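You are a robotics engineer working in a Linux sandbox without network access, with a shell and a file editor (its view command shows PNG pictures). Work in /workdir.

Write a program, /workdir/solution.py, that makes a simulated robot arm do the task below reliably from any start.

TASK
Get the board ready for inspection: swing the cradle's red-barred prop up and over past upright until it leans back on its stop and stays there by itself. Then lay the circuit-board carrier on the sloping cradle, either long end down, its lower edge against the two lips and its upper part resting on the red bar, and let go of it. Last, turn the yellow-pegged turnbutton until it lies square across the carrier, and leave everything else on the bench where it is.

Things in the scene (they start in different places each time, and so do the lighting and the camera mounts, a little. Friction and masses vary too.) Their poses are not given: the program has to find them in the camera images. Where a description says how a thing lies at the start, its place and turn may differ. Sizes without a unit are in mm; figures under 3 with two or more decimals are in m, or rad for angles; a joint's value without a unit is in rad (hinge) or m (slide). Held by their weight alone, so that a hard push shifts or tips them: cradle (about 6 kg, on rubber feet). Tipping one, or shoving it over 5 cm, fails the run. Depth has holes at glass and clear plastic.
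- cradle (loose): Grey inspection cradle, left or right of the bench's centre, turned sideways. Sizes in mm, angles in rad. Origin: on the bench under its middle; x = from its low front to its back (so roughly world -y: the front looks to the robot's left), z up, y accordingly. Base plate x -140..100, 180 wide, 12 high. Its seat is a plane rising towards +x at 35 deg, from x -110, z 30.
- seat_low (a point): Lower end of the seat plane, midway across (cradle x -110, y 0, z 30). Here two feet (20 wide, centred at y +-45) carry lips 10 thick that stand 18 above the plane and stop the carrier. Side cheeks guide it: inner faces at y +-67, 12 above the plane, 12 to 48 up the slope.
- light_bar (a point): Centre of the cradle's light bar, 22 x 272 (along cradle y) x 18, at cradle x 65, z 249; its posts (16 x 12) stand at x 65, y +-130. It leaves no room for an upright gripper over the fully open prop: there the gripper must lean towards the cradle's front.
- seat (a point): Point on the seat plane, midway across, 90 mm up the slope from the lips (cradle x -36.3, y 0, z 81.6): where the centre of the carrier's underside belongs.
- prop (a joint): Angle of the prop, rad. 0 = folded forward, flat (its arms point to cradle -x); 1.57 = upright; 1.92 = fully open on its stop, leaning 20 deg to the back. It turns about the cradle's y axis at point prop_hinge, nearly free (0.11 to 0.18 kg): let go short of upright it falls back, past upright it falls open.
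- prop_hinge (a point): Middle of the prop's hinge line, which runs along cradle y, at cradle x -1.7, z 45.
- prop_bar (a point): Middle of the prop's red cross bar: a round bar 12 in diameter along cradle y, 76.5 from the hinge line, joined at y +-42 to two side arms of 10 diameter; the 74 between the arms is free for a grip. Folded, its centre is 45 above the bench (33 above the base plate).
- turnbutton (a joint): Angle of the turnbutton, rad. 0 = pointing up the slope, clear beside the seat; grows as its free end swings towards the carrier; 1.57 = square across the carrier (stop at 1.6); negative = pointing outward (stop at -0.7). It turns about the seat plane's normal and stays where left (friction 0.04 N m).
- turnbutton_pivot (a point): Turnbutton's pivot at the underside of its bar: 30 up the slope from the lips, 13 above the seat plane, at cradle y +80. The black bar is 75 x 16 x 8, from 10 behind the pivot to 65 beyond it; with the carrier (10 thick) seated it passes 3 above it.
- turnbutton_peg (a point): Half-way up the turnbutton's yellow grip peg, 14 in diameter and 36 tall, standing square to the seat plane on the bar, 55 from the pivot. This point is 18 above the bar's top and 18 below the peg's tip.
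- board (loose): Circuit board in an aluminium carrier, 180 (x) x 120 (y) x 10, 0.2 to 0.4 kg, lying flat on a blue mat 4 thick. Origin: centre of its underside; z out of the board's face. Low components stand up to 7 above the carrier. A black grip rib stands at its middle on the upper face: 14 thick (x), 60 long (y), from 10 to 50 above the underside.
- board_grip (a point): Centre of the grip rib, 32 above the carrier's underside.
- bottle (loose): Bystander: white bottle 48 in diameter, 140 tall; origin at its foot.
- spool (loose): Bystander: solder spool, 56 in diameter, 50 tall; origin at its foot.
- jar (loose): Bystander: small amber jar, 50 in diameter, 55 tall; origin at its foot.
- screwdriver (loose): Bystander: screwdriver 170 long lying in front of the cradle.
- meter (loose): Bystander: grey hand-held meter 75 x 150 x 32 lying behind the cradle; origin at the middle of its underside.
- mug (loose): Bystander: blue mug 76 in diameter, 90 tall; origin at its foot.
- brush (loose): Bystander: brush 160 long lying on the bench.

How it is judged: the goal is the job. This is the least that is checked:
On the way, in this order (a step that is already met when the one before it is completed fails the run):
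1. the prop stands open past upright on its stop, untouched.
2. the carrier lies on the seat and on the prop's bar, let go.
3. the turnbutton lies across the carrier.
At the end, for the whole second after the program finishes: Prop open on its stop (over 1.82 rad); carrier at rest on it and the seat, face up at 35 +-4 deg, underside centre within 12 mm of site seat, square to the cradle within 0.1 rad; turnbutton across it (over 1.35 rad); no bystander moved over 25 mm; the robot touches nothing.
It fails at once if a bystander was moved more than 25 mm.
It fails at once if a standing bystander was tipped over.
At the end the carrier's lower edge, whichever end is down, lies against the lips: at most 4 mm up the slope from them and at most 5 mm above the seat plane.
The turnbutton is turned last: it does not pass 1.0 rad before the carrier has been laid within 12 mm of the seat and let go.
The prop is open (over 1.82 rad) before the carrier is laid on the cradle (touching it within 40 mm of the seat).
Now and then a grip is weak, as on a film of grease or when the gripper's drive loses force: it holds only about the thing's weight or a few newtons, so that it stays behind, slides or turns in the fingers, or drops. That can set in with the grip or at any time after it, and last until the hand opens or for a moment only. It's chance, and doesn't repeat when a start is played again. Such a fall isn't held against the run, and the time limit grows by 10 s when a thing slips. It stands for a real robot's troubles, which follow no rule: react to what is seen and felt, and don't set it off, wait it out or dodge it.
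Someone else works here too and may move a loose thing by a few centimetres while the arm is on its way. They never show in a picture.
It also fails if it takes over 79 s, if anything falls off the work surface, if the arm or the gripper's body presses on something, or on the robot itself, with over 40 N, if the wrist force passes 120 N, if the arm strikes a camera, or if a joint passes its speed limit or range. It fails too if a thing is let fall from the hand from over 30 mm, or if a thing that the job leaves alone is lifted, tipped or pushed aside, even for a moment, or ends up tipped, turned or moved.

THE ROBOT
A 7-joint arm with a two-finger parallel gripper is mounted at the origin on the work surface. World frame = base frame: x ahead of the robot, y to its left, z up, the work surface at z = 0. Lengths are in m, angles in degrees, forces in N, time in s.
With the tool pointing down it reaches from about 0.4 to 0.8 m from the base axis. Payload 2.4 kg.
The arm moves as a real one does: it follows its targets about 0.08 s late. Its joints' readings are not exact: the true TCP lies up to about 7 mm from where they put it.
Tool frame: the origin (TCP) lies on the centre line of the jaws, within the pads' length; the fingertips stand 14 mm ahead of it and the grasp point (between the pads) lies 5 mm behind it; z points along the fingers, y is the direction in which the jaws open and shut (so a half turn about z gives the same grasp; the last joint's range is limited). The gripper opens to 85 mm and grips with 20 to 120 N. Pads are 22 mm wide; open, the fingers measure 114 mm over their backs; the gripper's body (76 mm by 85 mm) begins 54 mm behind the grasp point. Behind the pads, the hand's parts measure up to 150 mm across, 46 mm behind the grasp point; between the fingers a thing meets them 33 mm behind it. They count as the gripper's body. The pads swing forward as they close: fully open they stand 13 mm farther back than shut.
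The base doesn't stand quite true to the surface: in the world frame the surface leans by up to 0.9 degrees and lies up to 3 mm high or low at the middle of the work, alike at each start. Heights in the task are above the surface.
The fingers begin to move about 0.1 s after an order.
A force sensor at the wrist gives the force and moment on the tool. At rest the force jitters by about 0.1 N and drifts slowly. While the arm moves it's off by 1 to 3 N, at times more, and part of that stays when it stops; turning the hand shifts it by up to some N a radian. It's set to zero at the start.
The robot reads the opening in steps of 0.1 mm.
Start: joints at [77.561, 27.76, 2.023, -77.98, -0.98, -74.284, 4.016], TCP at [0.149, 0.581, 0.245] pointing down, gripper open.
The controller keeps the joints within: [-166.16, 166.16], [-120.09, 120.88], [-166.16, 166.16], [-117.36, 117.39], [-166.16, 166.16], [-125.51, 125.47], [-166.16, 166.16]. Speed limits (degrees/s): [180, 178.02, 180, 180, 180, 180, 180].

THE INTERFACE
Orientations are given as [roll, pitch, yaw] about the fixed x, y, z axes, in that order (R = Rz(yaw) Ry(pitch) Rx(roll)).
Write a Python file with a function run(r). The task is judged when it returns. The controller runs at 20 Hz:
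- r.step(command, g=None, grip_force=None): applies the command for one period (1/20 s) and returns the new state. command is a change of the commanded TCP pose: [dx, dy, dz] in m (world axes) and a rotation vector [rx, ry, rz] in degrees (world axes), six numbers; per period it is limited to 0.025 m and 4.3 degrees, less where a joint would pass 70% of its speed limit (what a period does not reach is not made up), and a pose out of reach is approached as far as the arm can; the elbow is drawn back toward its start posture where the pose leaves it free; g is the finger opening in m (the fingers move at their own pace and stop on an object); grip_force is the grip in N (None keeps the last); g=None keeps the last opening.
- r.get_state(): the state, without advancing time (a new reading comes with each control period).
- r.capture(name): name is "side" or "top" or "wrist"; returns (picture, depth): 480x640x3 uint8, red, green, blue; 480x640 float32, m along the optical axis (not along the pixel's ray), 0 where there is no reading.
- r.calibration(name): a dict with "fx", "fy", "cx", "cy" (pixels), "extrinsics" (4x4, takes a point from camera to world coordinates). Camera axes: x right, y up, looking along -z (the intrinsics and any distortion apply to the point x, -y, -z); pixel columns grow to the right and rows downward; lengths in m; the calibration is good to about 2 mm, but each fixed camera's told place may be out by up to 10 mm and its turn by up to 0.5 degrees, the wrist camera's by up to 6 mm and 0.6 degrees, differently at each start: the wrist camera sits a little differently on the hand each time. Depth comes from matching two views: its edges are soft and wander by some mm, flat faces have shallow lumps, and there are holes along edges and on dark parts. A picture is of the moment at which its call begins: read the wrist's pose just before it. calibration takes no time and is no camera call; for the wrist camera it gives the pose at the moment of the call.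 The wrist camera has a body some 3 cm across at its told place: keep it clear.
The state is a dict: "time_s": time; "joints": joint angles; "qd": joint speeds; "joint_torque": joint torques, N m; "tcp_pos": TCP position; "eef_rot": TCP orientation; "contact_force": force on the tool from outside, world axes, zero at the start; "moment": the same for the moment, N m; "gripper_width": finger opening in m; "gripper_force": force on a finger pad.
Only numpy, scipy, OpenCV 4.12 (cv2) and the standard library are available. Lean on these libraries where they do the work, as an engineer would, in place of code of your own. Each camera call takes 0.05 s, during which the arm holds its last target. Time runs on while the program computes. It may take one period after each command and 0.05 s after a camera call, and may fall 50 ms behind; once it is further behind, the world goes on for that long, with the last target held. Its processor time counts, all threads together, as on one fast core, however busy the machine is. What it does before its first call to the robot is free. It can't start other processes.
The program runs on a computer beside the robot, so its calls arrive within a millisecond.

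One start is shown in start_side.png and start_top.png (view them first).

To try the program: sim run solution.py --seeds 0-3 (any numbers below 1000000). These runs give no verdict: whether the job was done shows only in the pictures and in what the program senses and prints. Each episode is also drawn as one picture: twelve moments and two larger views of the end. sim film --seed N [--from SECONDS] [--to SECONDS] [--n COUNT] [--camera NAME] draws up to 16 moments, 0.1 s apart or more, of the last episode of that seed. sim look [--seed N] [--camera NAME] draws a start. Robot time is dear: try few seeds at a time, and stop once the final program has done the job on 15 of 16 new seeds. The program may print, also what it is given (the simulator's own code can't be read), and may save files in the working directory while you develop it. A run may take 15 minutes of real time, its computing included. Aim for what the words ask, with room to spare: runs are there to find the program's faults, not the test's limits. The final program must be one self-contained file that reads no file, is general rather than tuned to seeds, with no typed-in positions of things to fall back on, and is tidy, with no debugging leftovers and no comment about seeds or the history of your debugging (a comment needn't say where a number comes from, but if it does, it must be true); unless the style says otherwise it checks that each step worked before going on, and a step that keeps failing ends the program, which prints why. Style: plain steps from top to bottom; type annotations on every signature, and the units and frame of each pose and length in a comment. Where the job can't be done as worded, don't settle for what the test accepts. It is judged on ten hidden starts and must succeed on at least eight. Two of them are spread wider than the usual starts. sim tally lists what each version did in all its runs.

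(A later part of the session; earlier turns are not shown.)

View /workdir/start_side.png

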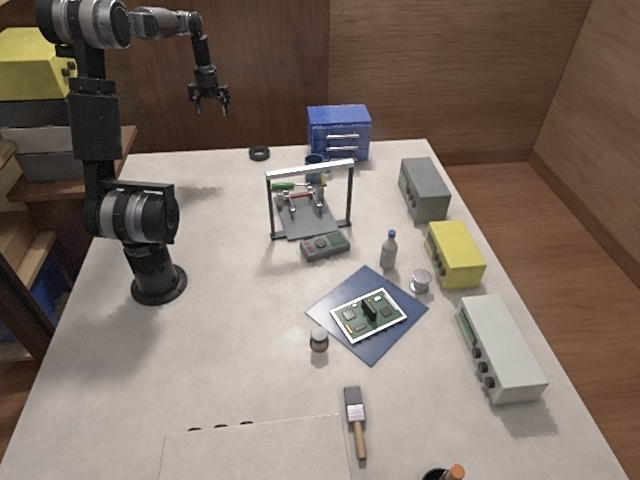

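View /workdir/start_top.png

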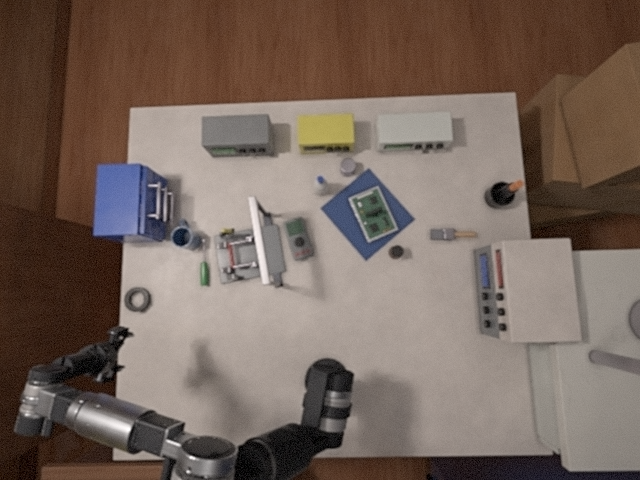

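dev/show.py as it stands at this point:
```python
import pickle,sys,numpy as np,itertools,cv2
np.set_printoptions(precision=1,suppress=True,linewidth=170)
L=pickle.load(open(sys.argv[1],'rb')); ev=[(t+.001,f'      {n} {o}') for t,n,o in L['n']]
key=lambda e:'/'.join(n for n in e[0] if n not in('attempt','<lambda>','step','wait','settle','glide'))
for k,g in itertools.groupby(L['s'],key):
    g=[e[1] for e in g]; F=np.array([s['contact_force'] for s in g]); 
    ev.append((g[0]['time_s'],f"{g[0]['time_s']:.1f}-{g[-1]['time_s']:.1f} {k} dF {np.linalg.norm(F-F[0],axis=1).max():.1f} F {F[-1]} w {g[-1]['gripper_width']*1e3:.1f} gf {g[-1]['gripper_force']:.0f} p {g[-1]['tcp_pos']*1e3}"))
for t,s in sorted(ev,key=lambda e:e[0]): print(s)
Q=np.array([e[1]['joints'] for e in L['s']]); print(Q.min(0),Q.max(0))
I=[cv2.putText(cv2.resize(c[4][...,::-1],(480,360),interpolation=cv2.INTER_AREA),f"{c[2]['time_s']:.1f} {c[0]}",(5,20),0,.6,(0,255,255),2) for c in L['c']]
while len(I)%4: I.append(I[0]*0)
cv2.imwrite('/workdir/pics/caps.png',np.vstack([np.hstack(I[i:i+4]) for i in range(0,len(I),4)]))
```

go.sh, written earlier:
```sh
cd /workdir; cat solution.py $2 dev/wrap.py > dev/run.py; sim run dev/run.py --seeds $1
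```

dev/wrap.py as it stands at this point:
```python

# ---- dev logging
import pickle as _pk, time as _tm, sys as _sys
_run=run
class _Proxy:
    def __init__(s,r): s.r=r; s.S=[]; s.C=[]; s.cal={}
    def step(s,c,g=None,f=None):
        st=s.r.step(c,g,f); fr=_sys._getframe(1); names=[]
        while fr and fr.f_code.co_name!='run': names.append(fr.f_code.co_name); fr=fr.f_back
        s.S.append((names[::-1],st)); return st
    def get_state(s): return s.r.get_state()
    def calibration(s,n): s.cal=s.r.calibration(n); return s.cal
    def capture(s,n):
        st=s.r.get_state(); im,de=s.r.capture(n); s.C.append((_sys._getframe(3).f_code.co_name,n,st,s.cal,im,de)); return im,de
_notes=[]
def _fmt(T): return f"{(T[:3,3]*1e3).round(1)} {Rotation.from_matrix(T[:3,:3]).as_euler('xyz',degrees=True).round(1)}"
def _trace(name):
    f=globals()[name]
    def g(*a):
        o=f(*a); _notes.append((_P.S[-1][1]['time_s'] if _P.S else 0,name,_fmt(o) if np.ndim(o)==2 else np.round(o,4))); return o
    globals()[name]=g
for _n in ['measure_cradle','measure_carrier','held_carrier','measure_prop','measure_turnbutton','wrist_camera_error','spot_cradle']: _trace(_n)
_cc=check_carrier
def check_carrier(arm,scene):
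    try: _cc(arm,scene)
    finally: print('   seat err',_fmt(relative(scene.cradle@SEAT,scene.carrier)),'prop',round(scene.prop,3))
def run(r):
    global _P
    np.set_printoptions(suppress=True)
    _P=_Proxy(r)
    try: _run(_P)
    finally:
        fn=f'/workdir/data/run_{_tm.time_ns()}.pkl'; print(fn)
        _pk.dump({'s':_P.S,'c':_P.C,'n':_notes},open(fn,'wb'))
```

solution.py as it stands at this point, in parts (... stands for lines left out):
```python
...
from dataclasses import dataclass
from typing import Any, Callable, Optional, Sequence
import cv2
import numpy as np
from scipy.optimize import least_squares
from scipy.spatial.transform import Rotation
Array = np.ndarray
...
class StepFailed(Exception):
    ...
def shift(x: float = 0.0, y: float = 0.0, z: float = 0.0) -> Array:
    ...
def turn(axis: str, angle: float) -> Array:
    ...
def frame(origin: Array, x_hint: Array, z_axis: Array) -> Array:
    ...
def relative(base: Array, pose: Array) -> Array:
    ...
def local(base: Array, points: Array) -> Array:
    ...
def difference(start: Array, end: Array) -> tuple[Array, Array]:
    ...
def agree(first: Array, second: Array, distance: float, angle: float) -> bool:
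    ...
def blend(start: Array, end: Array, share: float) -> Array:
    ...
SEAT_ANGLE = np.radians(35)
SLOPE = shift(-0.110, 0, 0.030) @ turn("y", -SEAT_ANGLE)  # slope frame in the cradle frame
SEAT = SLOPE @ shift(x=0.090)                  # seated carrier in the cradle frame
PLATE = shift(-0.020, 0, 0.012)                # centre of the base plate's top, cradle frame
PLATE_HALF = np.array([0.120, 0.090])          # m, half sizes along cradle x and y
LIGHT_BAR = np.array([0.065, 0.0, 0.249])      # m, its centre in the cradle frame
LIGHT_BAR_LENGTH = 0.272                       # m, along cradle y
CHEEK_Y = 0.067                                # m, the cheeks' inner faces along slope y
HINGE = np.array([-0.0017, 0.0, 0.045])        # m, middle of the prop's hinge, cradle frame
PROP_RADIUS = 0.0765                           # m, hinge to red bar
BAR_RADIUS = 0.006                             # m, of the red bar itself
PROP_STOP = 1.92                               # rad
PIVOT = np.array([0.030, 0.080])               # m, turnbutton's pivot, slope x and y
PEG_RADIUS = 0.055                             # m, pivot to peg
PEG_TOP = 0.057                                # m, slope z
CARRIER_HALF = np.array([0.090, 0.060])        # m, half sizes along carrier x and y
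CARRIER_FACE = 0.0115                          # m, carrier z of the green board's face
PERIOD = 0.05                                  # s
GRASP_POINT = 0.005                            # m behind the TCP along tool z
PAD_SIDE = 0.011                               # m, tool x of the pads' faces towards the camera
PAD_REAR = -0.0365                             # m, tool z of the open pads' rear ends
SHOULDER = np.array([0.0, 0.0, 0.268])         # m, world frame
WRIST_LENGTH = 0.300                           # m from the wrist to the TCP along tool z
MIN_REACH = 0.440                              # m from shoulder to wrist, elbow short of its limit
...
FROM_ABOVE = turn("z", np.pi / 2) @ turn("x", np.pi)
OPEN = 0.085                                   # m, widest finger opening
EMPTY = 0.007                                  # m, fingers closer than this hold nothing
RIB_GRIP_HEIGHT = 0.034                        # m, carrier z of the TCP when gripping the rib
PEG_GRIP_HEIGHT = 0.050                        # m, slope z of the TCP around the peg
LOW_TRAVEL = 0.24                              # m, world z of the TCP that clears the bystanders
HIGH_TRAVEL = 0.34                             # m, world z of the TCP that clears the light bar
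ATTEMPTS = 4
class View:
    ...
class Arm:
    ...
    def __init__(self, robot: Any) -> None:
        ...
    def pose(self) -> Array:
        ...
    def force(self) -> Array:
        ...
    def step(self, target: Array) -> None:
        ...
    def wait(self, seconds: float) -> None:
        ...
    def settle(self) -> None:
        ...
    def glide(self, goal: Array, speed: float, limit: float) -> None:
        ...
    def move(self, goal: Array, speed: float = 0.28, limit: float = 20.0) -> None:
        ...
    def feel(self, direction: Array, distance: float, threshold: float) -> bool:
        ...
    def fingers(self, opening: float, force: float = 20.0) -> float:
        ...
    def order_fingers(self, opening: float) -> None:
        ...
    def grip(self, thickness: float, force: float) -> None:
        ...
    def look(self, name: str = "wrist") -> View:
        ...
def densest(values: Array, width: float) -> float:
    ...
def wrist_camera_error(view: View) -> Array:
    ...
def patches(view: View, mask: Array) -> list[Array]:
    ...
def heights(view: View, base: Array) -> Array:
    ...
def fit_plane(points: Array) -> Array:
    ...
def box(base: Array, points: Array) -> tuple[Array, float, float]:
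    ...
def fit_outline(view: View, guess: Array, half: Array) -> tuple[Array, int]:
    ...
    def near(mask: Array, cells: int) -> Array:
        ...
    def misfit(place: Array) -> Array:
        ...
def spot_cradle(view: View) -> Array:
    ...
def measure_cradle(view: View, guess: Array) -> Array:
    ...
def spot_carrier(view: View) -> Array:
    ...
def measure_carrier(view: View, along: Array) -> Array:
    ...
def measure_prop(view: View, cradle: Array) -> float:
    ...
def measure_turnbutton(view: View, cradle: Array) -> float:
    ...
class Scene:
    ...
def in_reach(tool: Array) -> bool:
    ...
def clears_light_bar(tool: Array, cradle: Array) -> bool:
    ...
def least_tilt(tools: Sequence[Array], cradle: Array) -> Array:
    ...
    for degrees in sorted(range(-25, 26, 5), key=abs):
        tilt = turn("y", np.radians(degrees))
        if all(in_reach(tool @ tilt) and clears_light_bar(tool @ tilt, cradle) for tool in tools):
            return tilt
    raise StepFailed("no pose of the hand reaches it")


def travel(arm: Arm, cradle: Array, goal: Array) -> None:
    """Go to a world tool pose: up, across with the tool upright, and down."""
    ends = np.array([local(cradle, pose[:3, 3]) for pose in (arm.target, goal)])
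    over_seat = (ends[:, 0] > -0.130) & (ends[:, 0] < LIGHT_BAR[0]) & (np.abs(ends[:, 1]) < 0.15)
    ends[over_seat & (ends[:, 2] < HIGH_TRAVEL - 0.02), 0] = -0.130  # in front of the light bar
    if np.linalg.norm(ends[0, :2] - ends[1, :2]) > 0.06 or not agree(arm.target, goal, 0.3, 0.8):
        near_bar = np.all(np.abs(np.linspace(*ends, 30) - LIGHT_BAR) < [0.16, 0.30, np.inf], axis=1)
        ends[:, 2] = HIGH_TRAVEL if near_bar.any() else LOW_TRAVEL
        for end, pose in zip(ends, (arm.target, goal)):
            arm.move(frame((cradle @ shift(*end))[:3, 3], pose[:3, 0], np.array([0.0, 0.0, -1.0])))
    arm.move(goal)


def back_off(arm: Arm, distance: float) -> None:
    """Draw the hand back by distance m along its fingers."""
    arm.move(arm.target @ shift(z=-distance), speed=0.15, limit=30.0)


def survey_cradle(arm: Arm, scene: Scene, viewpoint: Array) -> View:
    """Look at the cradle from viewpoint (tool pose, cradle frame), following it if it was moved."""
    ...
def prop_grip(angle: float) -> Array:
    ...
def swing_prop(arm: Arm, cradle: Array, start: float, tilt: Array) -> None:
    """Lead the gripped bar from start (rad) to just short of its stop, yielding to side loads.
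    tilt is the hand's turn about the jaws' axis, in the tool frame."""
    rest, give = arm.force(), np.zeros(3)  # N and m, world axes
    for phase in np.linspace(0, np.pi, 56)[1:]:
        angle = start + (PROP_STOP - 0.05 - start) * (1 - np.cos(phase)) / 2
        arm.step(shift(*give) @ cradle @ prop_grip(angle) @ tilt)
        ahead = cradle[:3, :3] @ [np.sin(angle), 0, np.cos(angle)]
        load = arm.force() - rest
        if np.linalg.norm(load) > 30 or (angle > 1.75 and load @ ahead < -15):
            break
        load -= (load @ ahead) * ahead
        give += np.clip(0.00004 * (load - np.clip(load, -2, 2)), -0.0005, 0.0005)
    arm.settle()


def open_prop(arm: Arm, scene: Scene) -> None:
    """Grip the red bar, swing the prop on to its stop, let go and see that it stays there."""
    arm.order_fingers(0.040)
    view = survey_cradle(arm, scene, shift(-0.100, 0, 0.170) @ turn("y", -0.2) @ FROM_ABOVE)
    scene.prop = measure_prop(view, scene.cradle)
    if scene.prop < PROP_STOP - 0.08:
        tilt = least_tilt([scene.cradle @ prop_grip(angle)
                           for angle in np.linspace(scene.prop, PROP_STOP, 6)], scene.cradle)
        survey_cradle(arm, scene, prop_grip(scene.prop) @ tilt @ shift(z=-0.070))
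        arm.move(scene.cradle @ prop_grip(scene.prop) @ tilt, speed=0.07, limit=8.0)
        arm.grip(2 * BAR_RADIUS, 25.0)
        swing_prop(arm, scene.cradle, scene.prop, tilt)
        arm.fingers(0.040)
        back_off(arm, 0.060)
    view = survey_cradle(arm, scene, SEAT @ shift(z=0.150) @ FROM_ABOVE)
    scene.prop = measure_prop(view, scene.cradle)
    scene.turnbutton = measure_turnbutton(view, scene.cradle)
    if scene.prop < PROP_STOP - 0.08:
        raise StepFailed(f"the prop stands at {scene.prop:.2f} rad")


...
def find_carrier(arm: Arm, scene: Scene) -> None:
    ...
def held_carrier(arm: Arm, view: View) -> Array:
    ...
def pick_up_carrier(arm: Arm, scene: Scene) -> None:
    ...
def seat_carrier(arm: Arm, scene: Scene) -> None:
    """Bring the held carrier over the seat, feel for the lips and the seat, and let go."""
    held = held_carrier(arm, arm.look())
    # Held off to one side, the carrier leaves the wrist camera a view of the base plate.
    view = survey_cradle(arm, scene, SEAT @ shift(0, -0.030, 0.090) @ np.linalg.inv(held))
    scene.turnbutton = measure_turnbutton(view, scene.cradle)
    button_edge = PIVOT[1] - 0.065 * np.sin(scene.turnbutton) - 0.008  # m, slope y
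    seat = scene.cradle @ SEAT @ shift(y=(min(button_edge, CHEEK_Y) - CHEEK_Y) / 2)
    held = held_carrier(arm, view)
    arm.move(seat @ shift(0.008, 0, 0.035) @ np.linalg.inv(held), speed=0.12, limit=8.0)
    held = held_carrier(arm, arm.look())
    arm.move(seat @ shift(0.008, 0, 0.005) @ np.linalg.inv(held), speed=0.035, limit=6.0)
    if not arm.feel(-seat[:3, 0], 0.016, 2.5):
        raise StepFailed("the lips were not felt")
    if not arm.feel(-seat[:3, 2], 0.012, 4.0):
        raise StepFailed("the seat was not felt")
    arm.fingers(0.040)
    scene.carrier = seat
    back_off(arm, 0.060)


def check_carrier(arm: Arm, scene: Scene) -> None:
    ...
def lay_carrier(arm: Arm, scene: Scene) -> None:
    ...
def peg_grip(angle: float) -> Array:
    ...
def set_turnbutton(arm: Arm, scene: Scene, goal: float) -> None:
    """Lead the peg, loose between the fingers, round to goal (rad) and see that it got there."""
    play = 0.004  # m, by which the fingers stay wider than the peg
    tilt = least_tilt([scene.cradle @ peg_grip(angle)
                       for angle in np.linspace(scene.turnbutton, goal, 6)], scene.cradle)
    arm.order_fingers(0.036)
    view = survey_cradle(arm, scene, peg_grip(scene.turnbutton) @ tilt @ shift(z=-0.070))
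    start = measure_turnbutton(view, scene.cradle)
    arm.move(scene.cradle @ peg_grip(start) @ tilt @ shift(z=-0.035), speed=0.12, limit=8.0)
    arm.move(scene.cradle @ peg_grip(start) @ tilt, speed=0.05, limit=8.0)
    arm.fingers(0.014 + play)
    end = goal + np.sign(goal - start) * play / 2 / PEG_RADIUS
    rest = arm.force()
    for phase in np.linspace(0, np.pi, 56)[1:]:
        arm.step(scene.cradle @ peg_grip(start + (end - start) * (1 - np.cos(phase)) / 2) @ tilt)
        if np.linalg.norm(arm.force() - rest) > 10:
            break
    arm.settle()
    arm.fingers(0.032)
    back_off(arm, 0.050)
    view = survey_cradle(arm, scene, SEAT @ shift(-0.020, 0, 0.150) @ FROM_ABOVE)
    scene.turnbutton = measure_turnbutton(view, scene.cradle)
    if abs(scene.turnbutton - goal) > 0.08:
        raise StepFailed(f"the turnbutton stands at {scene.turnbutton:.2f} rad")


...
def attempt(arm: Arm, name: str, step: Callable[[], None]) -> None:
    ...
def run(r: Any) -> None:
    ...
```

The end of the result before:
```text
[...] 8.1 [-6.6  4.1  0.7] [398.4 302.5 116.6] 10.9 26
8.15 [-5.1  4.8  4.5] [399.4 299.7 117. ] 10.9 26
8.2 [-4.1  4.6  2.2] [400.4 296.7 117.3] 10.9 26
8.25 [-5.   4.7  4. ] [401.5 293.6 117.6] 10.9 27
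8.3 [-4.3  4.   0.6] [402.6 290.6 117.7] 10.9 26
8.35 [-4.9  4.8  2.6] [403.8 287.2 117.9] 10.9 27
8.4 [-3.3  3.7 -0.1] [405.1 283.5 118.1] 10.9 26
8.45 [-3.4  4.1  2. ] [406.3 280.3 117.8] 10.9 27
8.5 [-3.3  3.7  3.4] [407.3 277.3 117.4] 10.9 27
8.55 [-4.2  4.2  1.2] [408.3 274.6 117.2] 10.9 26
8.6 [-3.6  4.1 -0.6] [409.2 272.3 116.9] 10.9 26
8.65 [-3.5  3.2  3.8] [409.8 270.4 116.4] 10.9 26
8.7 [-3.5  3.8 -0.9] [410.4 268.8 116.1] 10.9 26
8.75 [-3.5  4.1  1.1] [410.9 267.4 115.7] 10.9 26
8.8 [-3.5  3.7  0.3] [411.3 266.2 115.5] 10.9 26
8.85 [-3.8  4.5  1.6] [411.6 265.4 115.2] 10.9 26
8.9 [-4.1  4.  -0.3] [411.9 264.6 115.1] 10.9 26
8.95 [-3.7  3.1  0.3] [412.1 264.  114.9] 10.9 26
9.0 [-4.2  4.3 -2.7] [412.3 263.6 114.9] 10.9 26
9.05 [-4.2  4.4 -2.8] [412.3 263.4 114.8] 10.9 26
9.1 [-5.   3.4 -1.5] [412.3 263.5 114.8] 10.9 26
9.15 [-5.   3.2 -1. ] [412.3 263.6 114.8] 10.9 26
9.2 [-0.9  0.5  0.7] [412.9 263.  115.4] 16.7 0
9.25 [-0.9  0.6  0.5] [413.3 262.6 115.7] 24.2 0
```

```bash
cd /workdir; python3 - <<'E'
s=open('solution.py').read()
s=s.replace('''np.linspace(0, np.pi, 56)[1:]:
        angle''','''np.linspace(0, np.pi, 70)[1:]:
        angle''').replace("arm.grip(2 * BAR_RADIUS, 25.0)","arm.grip(2 * BAR_RADIUS, 20.0)").replace("0.00004 * (load","0.00006 * (load")
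open('solution.py','w').write(s)
E
sed -i 's/else np.round(o,4)/else np.round(o,4).tolist()/' dev/wrap.py
bash dev/go.sh 1; python3 dev/show.py $(ls data/run_* | tail -1)
```

View /workdir/pics/caps.png

```text
seed 1: ran (47.9 s, 0.05 s of it while the program computed)
  peaks (forces smoothed over 0.04 s; joint_speed as a share of its limit): {'wrist_N': 10.35, 'joint_speed': 0.38}
  printed:
    11.7 s: open the prop: done
       seat err [-0.2 -2.1 -0.8] [0.2 0.1 0.3] prop 1.926
    33.6 s: lay the carrier: done
    45.6 s: turn the turnbutton: done
       seat err [-0.5 -2.1 -0.8] [0.1 0.1 0.2] prop 1.926
    finished, with the turnbutton at 1.56 rad
    /workdir/data/run_1799220664887348919.pkl
seed 1 drawn, picture: /workdir/pics/film_9_1.png
1 run
      wrist_camera_error [-0.0025, -0.0037, -0.0014]
      spot_cradle [398.6 289.9   0. ] [  0.    0.  -70.9]
0.1-0.1 open_prop/order_fingers dF 0.0 F [ 0.  0. -0.] w 85.4 gf 0 p [148.7 580.9 244.3]
0.2-4.6 open_prop/survey_cradle/travel/move dF 3.1 F [-0.8 -0.2 -0. ] w 40.0 gf 0 p [378.3 360.  109. ]
      measure_cradle [403.6 285.5  -3.2] [ -0.4   0.5 -70.4]
      measure_prop 0.0061
      measure_cradle [404.  286.   -2.9] [ -0.4   0.6 -70.6]
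4.7-5.8 open_prop/move dF 0.9 F [-0.9  0.1  0.1] w 40.0 gf 0 p [378.4 359.8  39. ]
5.8-6.2 open_prop/grip/fingers dF 17.6 F [ 0.1 -3.4 -1. ] w 11.1 gf 22 p [378.7 358.4  38.8]
6.2-9.8 open_prop/swing_prop dF 15.7 F [-2.7  2.9  0.3] w 11.0 gf 20 p [412.1 262.8 116.9]
9.8-10.2 open_prop/fingers dF 3.1 F [-1.   0.4  0.3] w 40.0 gf 0 p [412.2 262.9 117.2]
10.3-10.8 open_prop/back_off/move dF 2.0 F [-1.2  0.6  0.6] w 40.0 gf 0 p [401.6 295.4 167.3]
10.9-11.7 open_prop/survey_cradle/travel/move dF 2.1 F [-1.3  0.5  0.3] w 40.0 gf 0 p [364.9 401.2 203.4]
      measure_cradle [402.6 284.8  -3.4] [ -0.5   0.5 -70.6]
      measure_prop 1.926
      measure_turnbutton 0.1202
11.8-11.8 lay_carrier/pick_up_carrier/order_fingers dF 0.0 F [-1.2  0.4  0.2] w 40.0 gf 0 p [364.8 400.8 203.2]
11.8-18.6 lay_carrier/pick_up_carrier/travel/move dF 2.6 F [-1.7  1.4  0. ] w 46.0 gf 0 p [ 521.  -100.9  103.9]
      measure_carrier [520.7 -99.9  -1.1] [  -0.8    0.1 -169.6]
      measure_carrier [ 521.2 -100.6   -1. ] [  -0.8    0.1 -169.7]
18.7-20.2 lay_carrier/pick_up_carrier/move dF 1.0 F [-1.6  1.5  0.2] w 46.0 gf 0 p [ 521.3 -100.7   33.8]
20.2-20.6 lay_carrier/pick_up_carrier/grip/fingers dF 2.3 F [-1.7  1.6  2.3] w 13.1 gf 61 p [ 521.5 -100.8   34.1]
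      measure_carrier [ 522.6 -100.6   -1. ] [  -0.8    0.1 -169.5]
      held_carrier [ 0.5 -1.  35.1] [179.9   0.   89.8]
20.8-21.9 lay_carrier/pick_up_carrier/move dF 4.0 F [-1.3  1.5 -2.9] w 13.1 gf 60 p [ 522. -102.  125.]
      measure_carrier [ 523.2 -100.9   14.8] [  -0.8    0.3 -169.6]
      held_carrier [ 0.4 -1.5 35.1] [179.9  -0.1  89.9]
      measure_carrier [ 523.7 -101.6   89.9] [  -0.9    0.2 -169.4]
      held_carrier [ 0.4 -1.7 35.1] [179.9  -0.1  89.9]
      measure_carrier [ 523.6 -101.9   89.7] [  -0.9    0.2 -169.5]
      held_carrier [ 0.3 -1.7 35.1] [179.8  -0.   89.9]
22.0-27.2 lay_carrier/seat_carrier/survey_cradle/travel/move dF 3.8 F [-1.1  0.5 -2.8] w 13.1 gf 60 p [340.9 374.7 184.7]
      measure_cradle [402.3 284.2  -3.2] [ -0.6   0.4 -70.6]
      measure_turnbutton 0.1189
      measure_carrier [347.1 357.5 154.7] [ -0.4 -34.4 -70.3]
      held_carrier [ 0.2 -1.9 35.1] [179.9  -0.1  89.9]
27.4-30.0 lay_carrier/seat_carrier/move dF 1.5 F [-1.   0.5 -2.8] w 13.1 gf 60 p [385.1 331.6 118.2]
      measure_carrier [386.1 330.7 113.1] [ -0.6 -34.6 -70.2]
      held_carrier [ 0.3 -2.  35.1] [179.8  -0.1  89.8]
30.1-31.9 lay_carrier/seat_carrier/feel dF 10.6 F [ 1.6 -2.1  3.2] w 13.1 gf 61 p [383.7 335.8 107.8]
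32.0-32.4 lay_carrier/seat_carrier/fingers dF 4.6 F [-1.1  0.4  0.4] w 40.0 gf 0 p [383.  336.9 108. ]
32.5-33.0 lay_carrier/seat_carrier/back_off/move dF 2.0 F [-1.2  0.4  0.9] w 40.0 gf 0 p [372.8 369.5 157.9]
33.0-33.6 lay_carrier/check_carrier/check_carrier/survey_cradle/travel/move dF 1.6 F [-1.3  0.4  0.5] w 40.0 gf 0 p [358.4 415.5 192. ]
      measure_cradle [401.9 284.5  -3.3] [ -0.6   0.4 -70.7]
      measure_carrier [389.1 317.6  77.8] [ -0.8 -34.5 -69.9]
      measure_turnbutton 0.1164
33.7-33.7 set_turnbutton/order_fingers dF 0.0 F [-1.2  0.6  0.5] w 40.0 gf 0 p [358.3 415.3 191.9]
33.8-38.1 set_turnbutton/survey_cradle/travel/move dF 2.2 F [-0.1  0.8  0.6] w 36.0 gf 0 p [437.5 413.5 174.7]
      measure_cradle [403.  285.5  -2.3] [ -0.6   0.3 -70.7]
      measure_turnbutton 0.1238
38.2-39.9 set_turnbutton/move dF 1.7 F [-0.3  0.5  0.7] w 36.0 gf 0 p [450.5 376.7 116.3]
40.0-40.2 set_turnbutton/fingers dF 0.4 F [-0.   0.9  0.9] w 18.0 gf 0 p [450.4 376.1 116.2]
40.3-43.6 set_turnbutton dF 1.9 F [-0.7  0.3  0.6] w 18.0 gf 0 p [391.5 404.2  85.9]
43.6-44.0 set_turnbutton/fingers dF 0.2 F [-0.5  0.2  0.6] w 32.0 gf 0 p [391.5 404.   86. ]
44.0-44.5 set_turnbutton/back_off/move dF 1.5 F [-0.6  0.3  0.8] w 32.0 gf 0 p [382.9 431.3 127.6]
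44.6-45.6 set_turnbutton/survey_cradle/travel/move dF 1.8 F [-1.1  0.4  0.6] w 32.0 gf 0 p [359.6 416.6 191.8]
      measure_cradle [401.9 284.8  -3.5] [ -0.6   0.4 -70.7]
      measure_turnbutton 1.5564
45.8-46.5 check_carrier/check_carrier/survey_cradle/travel/move dF 0.4 F [-1.4  0.4  0.7] w 32.0 gf 0 p [358.7 415.6 191.4]
      measure_cradle [402.1 284.8  -3.5] [ -0.6   0.4 -70.6]
      measure_carrier [389.  318.   77.5] [ -0.8 -34.5 -69.9]
      measure_turnbutton 1.5609
[  -5.6    4.5  -24.6 -102.1  -27.3  -89.   -28.4] [ 77.6  50.4  20.5 -69.6   8.5 -43.8  71.6]
```

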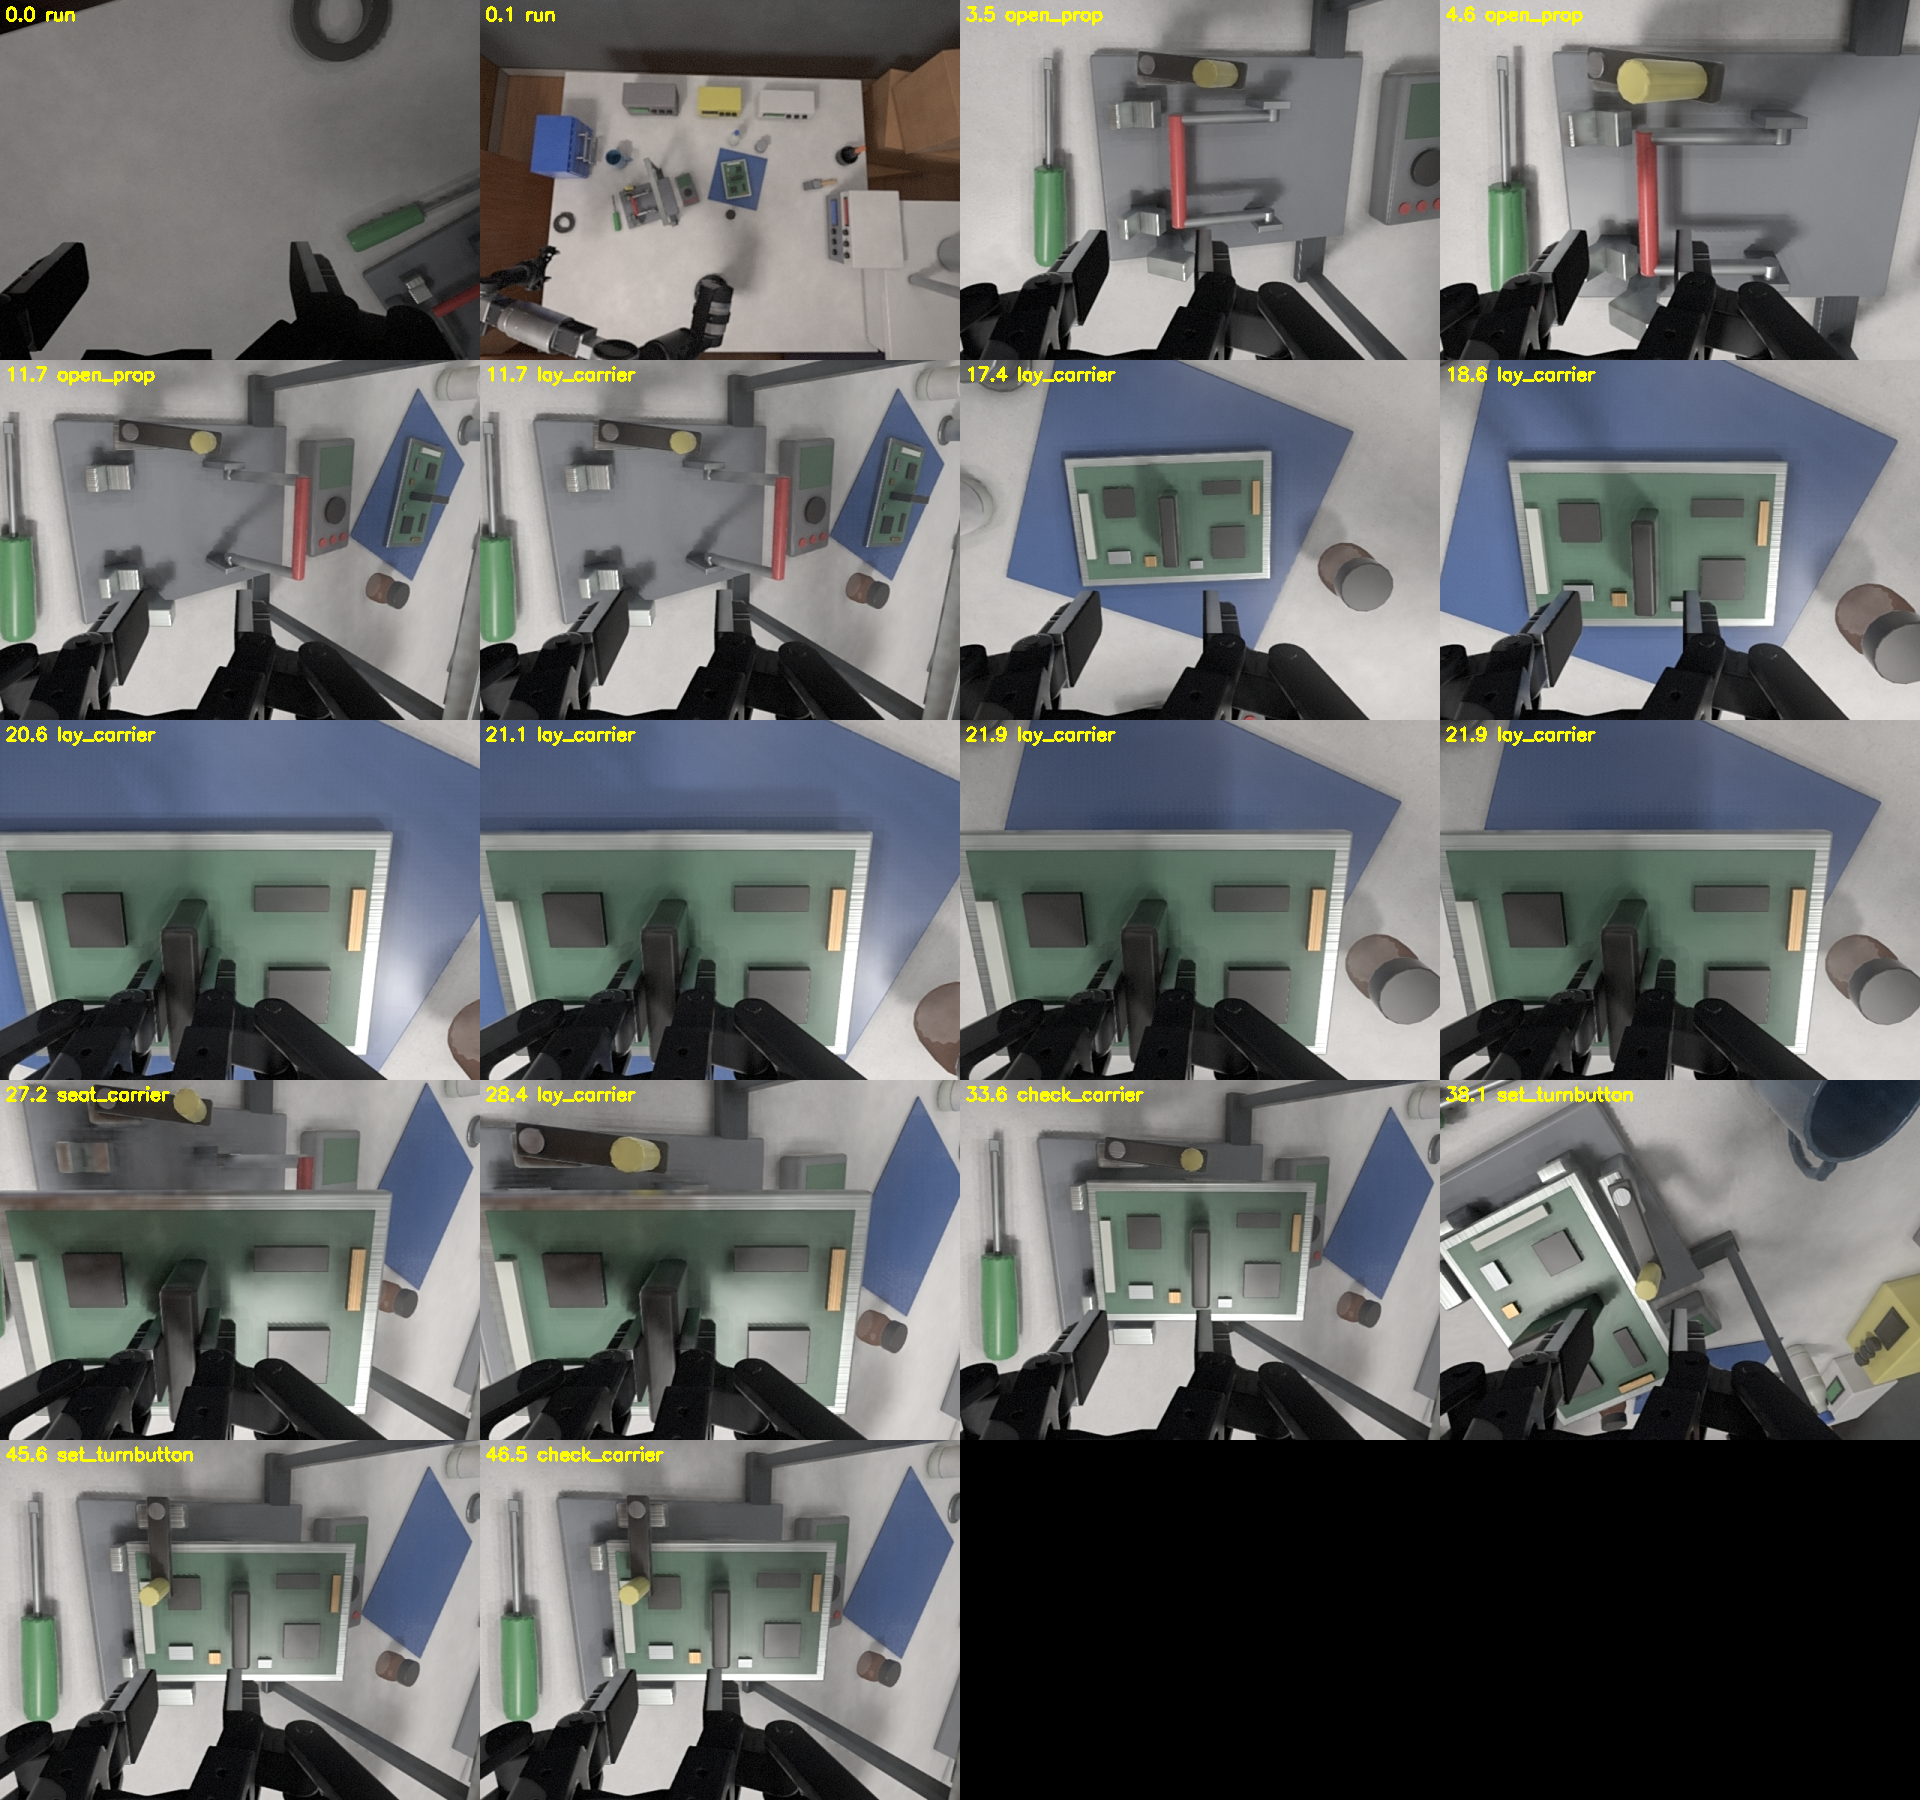

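```bash
cd /workdir; python3 - <<'E'
s=open('solution.py').read()
a=s.index("def travel("); b=s.index("def back_off(")
s=s[:a]+'''def travel(arm: Arm, cradle: Array, goal: Array) -> None:
    """Go to a world tool pose: straight if it is near, else up, across with the tool upright, and down."""
    ends = np.array([local(cradle, pose[:3, 3]) for pose in (arm.target, goal)])  # m, cradle frame
    over_seat = (ends[:, 0] > -0.180) & (ends[:, 0] < 0.030) & (np.abs(ends[:, 1]) < 0.15)
    hop = over_seat.all() and ends[:, 2].min() > 0.140
    if not hop and np.linalg.norm(ends[0, :2] - ends[1, :2]) > 0.07:
        ends[over_seat, 0] = np.minimum(ends[over_seat, 0], -0.130)  # in front of the light bar
        near_bar = np.all(np.abs(np.linspace(*ends, 30) - LIGHT_BAR) < [0.16, 0.30, np.inf], axis=1)
        ends[:, 2] = HIGH_TRAVEL if near_bar.any() else LOW_TRAVEL
        for end, pose in zip(ends, (arm.target, goal)):
            arm.move(frame((cradle @ shift(*end))[:3, 3], pose[:3, 0], np.array([0.0, 0.0, -1.0])))
    arm.move(goal)


'''+s[b:]
s=s.replace('''shift(0, -0.030, 0.090) @ np.linalg.inv(held))
    scene.turnbutton = measure_turnbutton(view, scene.cradle)
''','''shift(0, -0.015, 0.090) @ np.linalg.inv(held))
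''')
open('solution.py','w').write(s)
E
python3 - <<'E'
import pickle,glob,numpy as np
np.set_printoptions(precision=1,suppress=True,linewidth=170)
L=pickle.load(open(sorted(glob.glob('data/run_*'))[-1],'rb'))
for n,s in L['s']:
    if 30<s['time_s']<32.3: print(round(s['time_s'],2),s['contact_force'],s['tcp_pos']*1e3)
E
bash dev/go.sh 2,16,22,29,30,35
```

```text
30.05 [-1.2  0.3 -2.5] [385.1 331.6 118.3]
30.1 [-1.2  0.4 -2.6] [385.1 331.8 118.1]
30.15 [-1.2  0.4 -2.5] [385.  332.3 117.8]
30.2 [-1.2  0.5 -2.9] [384.8 332.9 117.4]
30.25 [-1.2  0.7 -2.6] [384.6 333.4 117. ]
30.3 [-1.   0.6 -2.6] [384.4 333.9 116.7]
30.35 [-0.9  0.4 -2.7] [384.2 334.4 116.3]
30.4 [-0.9  0.7 -2.8] [384.1 334.8 116. ]
30.45 [-0.8  0.5 -2.7] [383.9 335.3 115.6]
30.5 [-0.9  0.5 -2.7] [383.7 335.8 115.3]
30.55 [-1.   0.5 -2.7] [383.6 336.2 115. ]
30.6 [-0.9  0.5 -2.7] [383.4 336.7 114.7]
30.65 [-1.1  0.6 -2.5] [383.3 337.1 114.3]
30.7 [-1.1  0.5 -2.8] [383.1 337.6 114. ]
30.75 [-1.3  0.4 -2.8] [382.9 338.1 113.6]
30.8 [-1.1  0.3 -2.4] [382.8 338.5 113.3]
30.85 [-1.1  0.  -2.2] [382.6 339.  113. ]
30.9 [-0.7 -2.3 -0.3] [382.7 339.1 112.8]
30.95 [-0.4 -2.7  0.2] [382.9 339.1 112.7]
31.0 [-0.  -2.  -0.2] [382.9 339.1 112.6]
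31.05 [-0.1 -1.  -1.6] [382.8 339.  112.7]
31.1 [-0.  -1.5 -1.7] [382.7 339.  112.7]
31.15 [-1.  -1.8 -1. ] [382.7 339.  112.6]
31.2 [-0.8 -1.9 -0.4] [383.  339.  112.5]
31.25 [-0.5 -2.1  0.2] [383.3 338.9 112.2]
31.3 [-0.2 -2.2  0.4] [383.6 338.6 111.8]
31.35 [-0.  -2.2  0.5] [383.7 338.3 111.2]
31.4 [-0.1 -2.3  0.6] [383.7 337.8 110.5]
31.45 [-0.2 -2.4  0.6] [383.7 337.3 109.9]
31.5 [-0.1 -2.4  0.8] [383.7 336.9 109.3]
31.55 [ 0.  -2.5  0.7] [383.7 336.5 108.7]
31.6 [-0.1 -2.6  0.6] [383.8 336.1 108.2]
31.65 [-0.1 -0.9  4.5] [383.9 335.8 107.8]
31.7 [-1.4  0.3  8.1] [384.  335.8 107.7]
31.75 [ 0.1 -0.8  5.3] [384.  335.8 107.7]
31.8 [ 0.8 -0.5  4.5] [383.9 335.8 107.8]
31.85 [ 1.3 -0.2  4.5] [383.9 335.8 107.8]
31.9 [ 1.5 -0.9  4.2] [383.7 335.7 107.8]
31.95 [ 1.6 -2.1  3.2] [383.7 335.8 107.8]
32.0 [ 1.5 -2.4  2.2] [383.6 335.8 107.8]
32.05 [ 1.6 -2.6  1.9] [383.6 335.8 107.9]
32.1 [-1.5  0.4  0.3] [383.  336.3 107.6]
32.15 [-1.2  0.5  0.4] [382.5 336.9 107.4]
32.2 [-1.3  0.5  0.5] [382.4 337.3 107.4]
32.25 [-1.4  0.4  0.6] [382.5 337.3 107.6]
seed 2: ran (44.38 s, 0.07 s of it while the program computed)
  peaks (forces smoothed over 0.04 s; joint_speed as a share of its limit): {'wrist_N': 13.15, 'joint_speed': 0.39}
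  printed:
    13.3 s: open the prop: done
       seat err [ 2.1 -1.5 -1. ] [ 0.   0.1 -0.3] prop 1.924
    31.3 s: lay the carrier: done
    42.1 s: turn the turnbutton: done
       seat err [ 1.7 -1.2 -0.9] [-0.   0.1 -0.1] prop 1.924
    finished, with the turnbutton at 1.56 rad
    /workdir/data/run_1799220729239663087.pkl
seed 16: ran (48.45 s)
  peaks (forces smoothed over 0.04 s; joint_speed as a share of its limit): {'wrist_N': 9.99, 'joint_speed': 0.4}
  printed:
    13.1 s: open the prop: done
       seat err [-1.  -0.4 -0.7] [ 0.   0.  -0.1] prop 1.92
    34.8 s: lay the carrier: done
    46.7 s: turn the turnbutton: done
       seat err [ 2.2 -0.1 -0.8] [-0.1  0.  -0. ] prop 1.92
    finished, with the turnbutton at 1.58 rad
    /workdir/data/run_1799220731289542114.pkl
seed 22: ran (47.05 s)
  peaks (forces smoothed over 0.04 s; joint_speed as a share of its limit): {'wrist_N': 10.44, 'joint_speed': 0.4}
  printed:
    11.9 s: open the prop: done
       seat err [-1.1 -0.5 -0.9] [ 0.1  0.  -0.1] prop 1.926
    33.8 s: lay the carrier: done
    44.9 s: turn the turnbutton: done
       seat err [-0.9 -0.2 -0.8] [0.  0.1 0.2] prop 1.926
    finished, with the turnbutton at 1.57 rad
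    /workdir/data/run_1799220730085655092.pkl
seed 29: ran (45.0 s)
  peaks (forces smoothed over 0.04 s; joint_speed as a share of its limit): {'wrist_N': 17.93, 'joint_speed': 0.41}
  printed:
    13.8 s: open the prop: done
       seat err [-1.9 -1.1 -0.8] [-0.2  0.1 -0.6] prop 1.922
    33.5 s: lay the carrier: done
    42.8 s: turn the turnbutton: done
       seat err [-2.   0.3 -0.7] [-0.1  0.1  0.7] prop 1.922
    finished, with the turnbutton at 1.56 rad
    /workdir/data/run_1799220733972676393.pkl
seed 30: ran (44.0 s)
  peaks (forces smoothed over 0.04 s; joint_speed as a share of its limit): {'wrist_N': 12.5, 'joint_speed': 0.37}
  printed:
    14.5 s: open the prop: done
       seat err [-0.3 -1.6 -0.7] [-0.1 -0.  -0.3] prop 1.921
    31.6 s: lay the carrier: done
    41.8 s: turn the turnbutton: done
       seat err [ 0.1 -1.5 -0.6] [-0.1  0.  -0.1] prop 1.921
    finished, with the turnbutton at 1.57 rad
    /workdir/data/run_1799220770518783102.pkl
seed 35: ran (1.4 s)
  peaks (forces smoothed over 0.04 s; joint_speed as a share of its limit): {'wrist_N': 0.02, 'joint_speed': 0.0}
  printed:
    stopped: the carrier's face is not to be seen
    /workdir/data/run_1799220733117239361.pkl
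seed 2 drawn, picture: /workdir/pics/film_15_2.png
seed 16 drawn, picture: /workdir/pics/film_15_16.png
seed 22 drawn, picture: /workdir/pics/film_15_22.png
seed 29 drawn, picture: /workdir/pics/film_15_29.png
seed 30 drawn, picture: /workdir/pics/film_15_30.png
6 run
```

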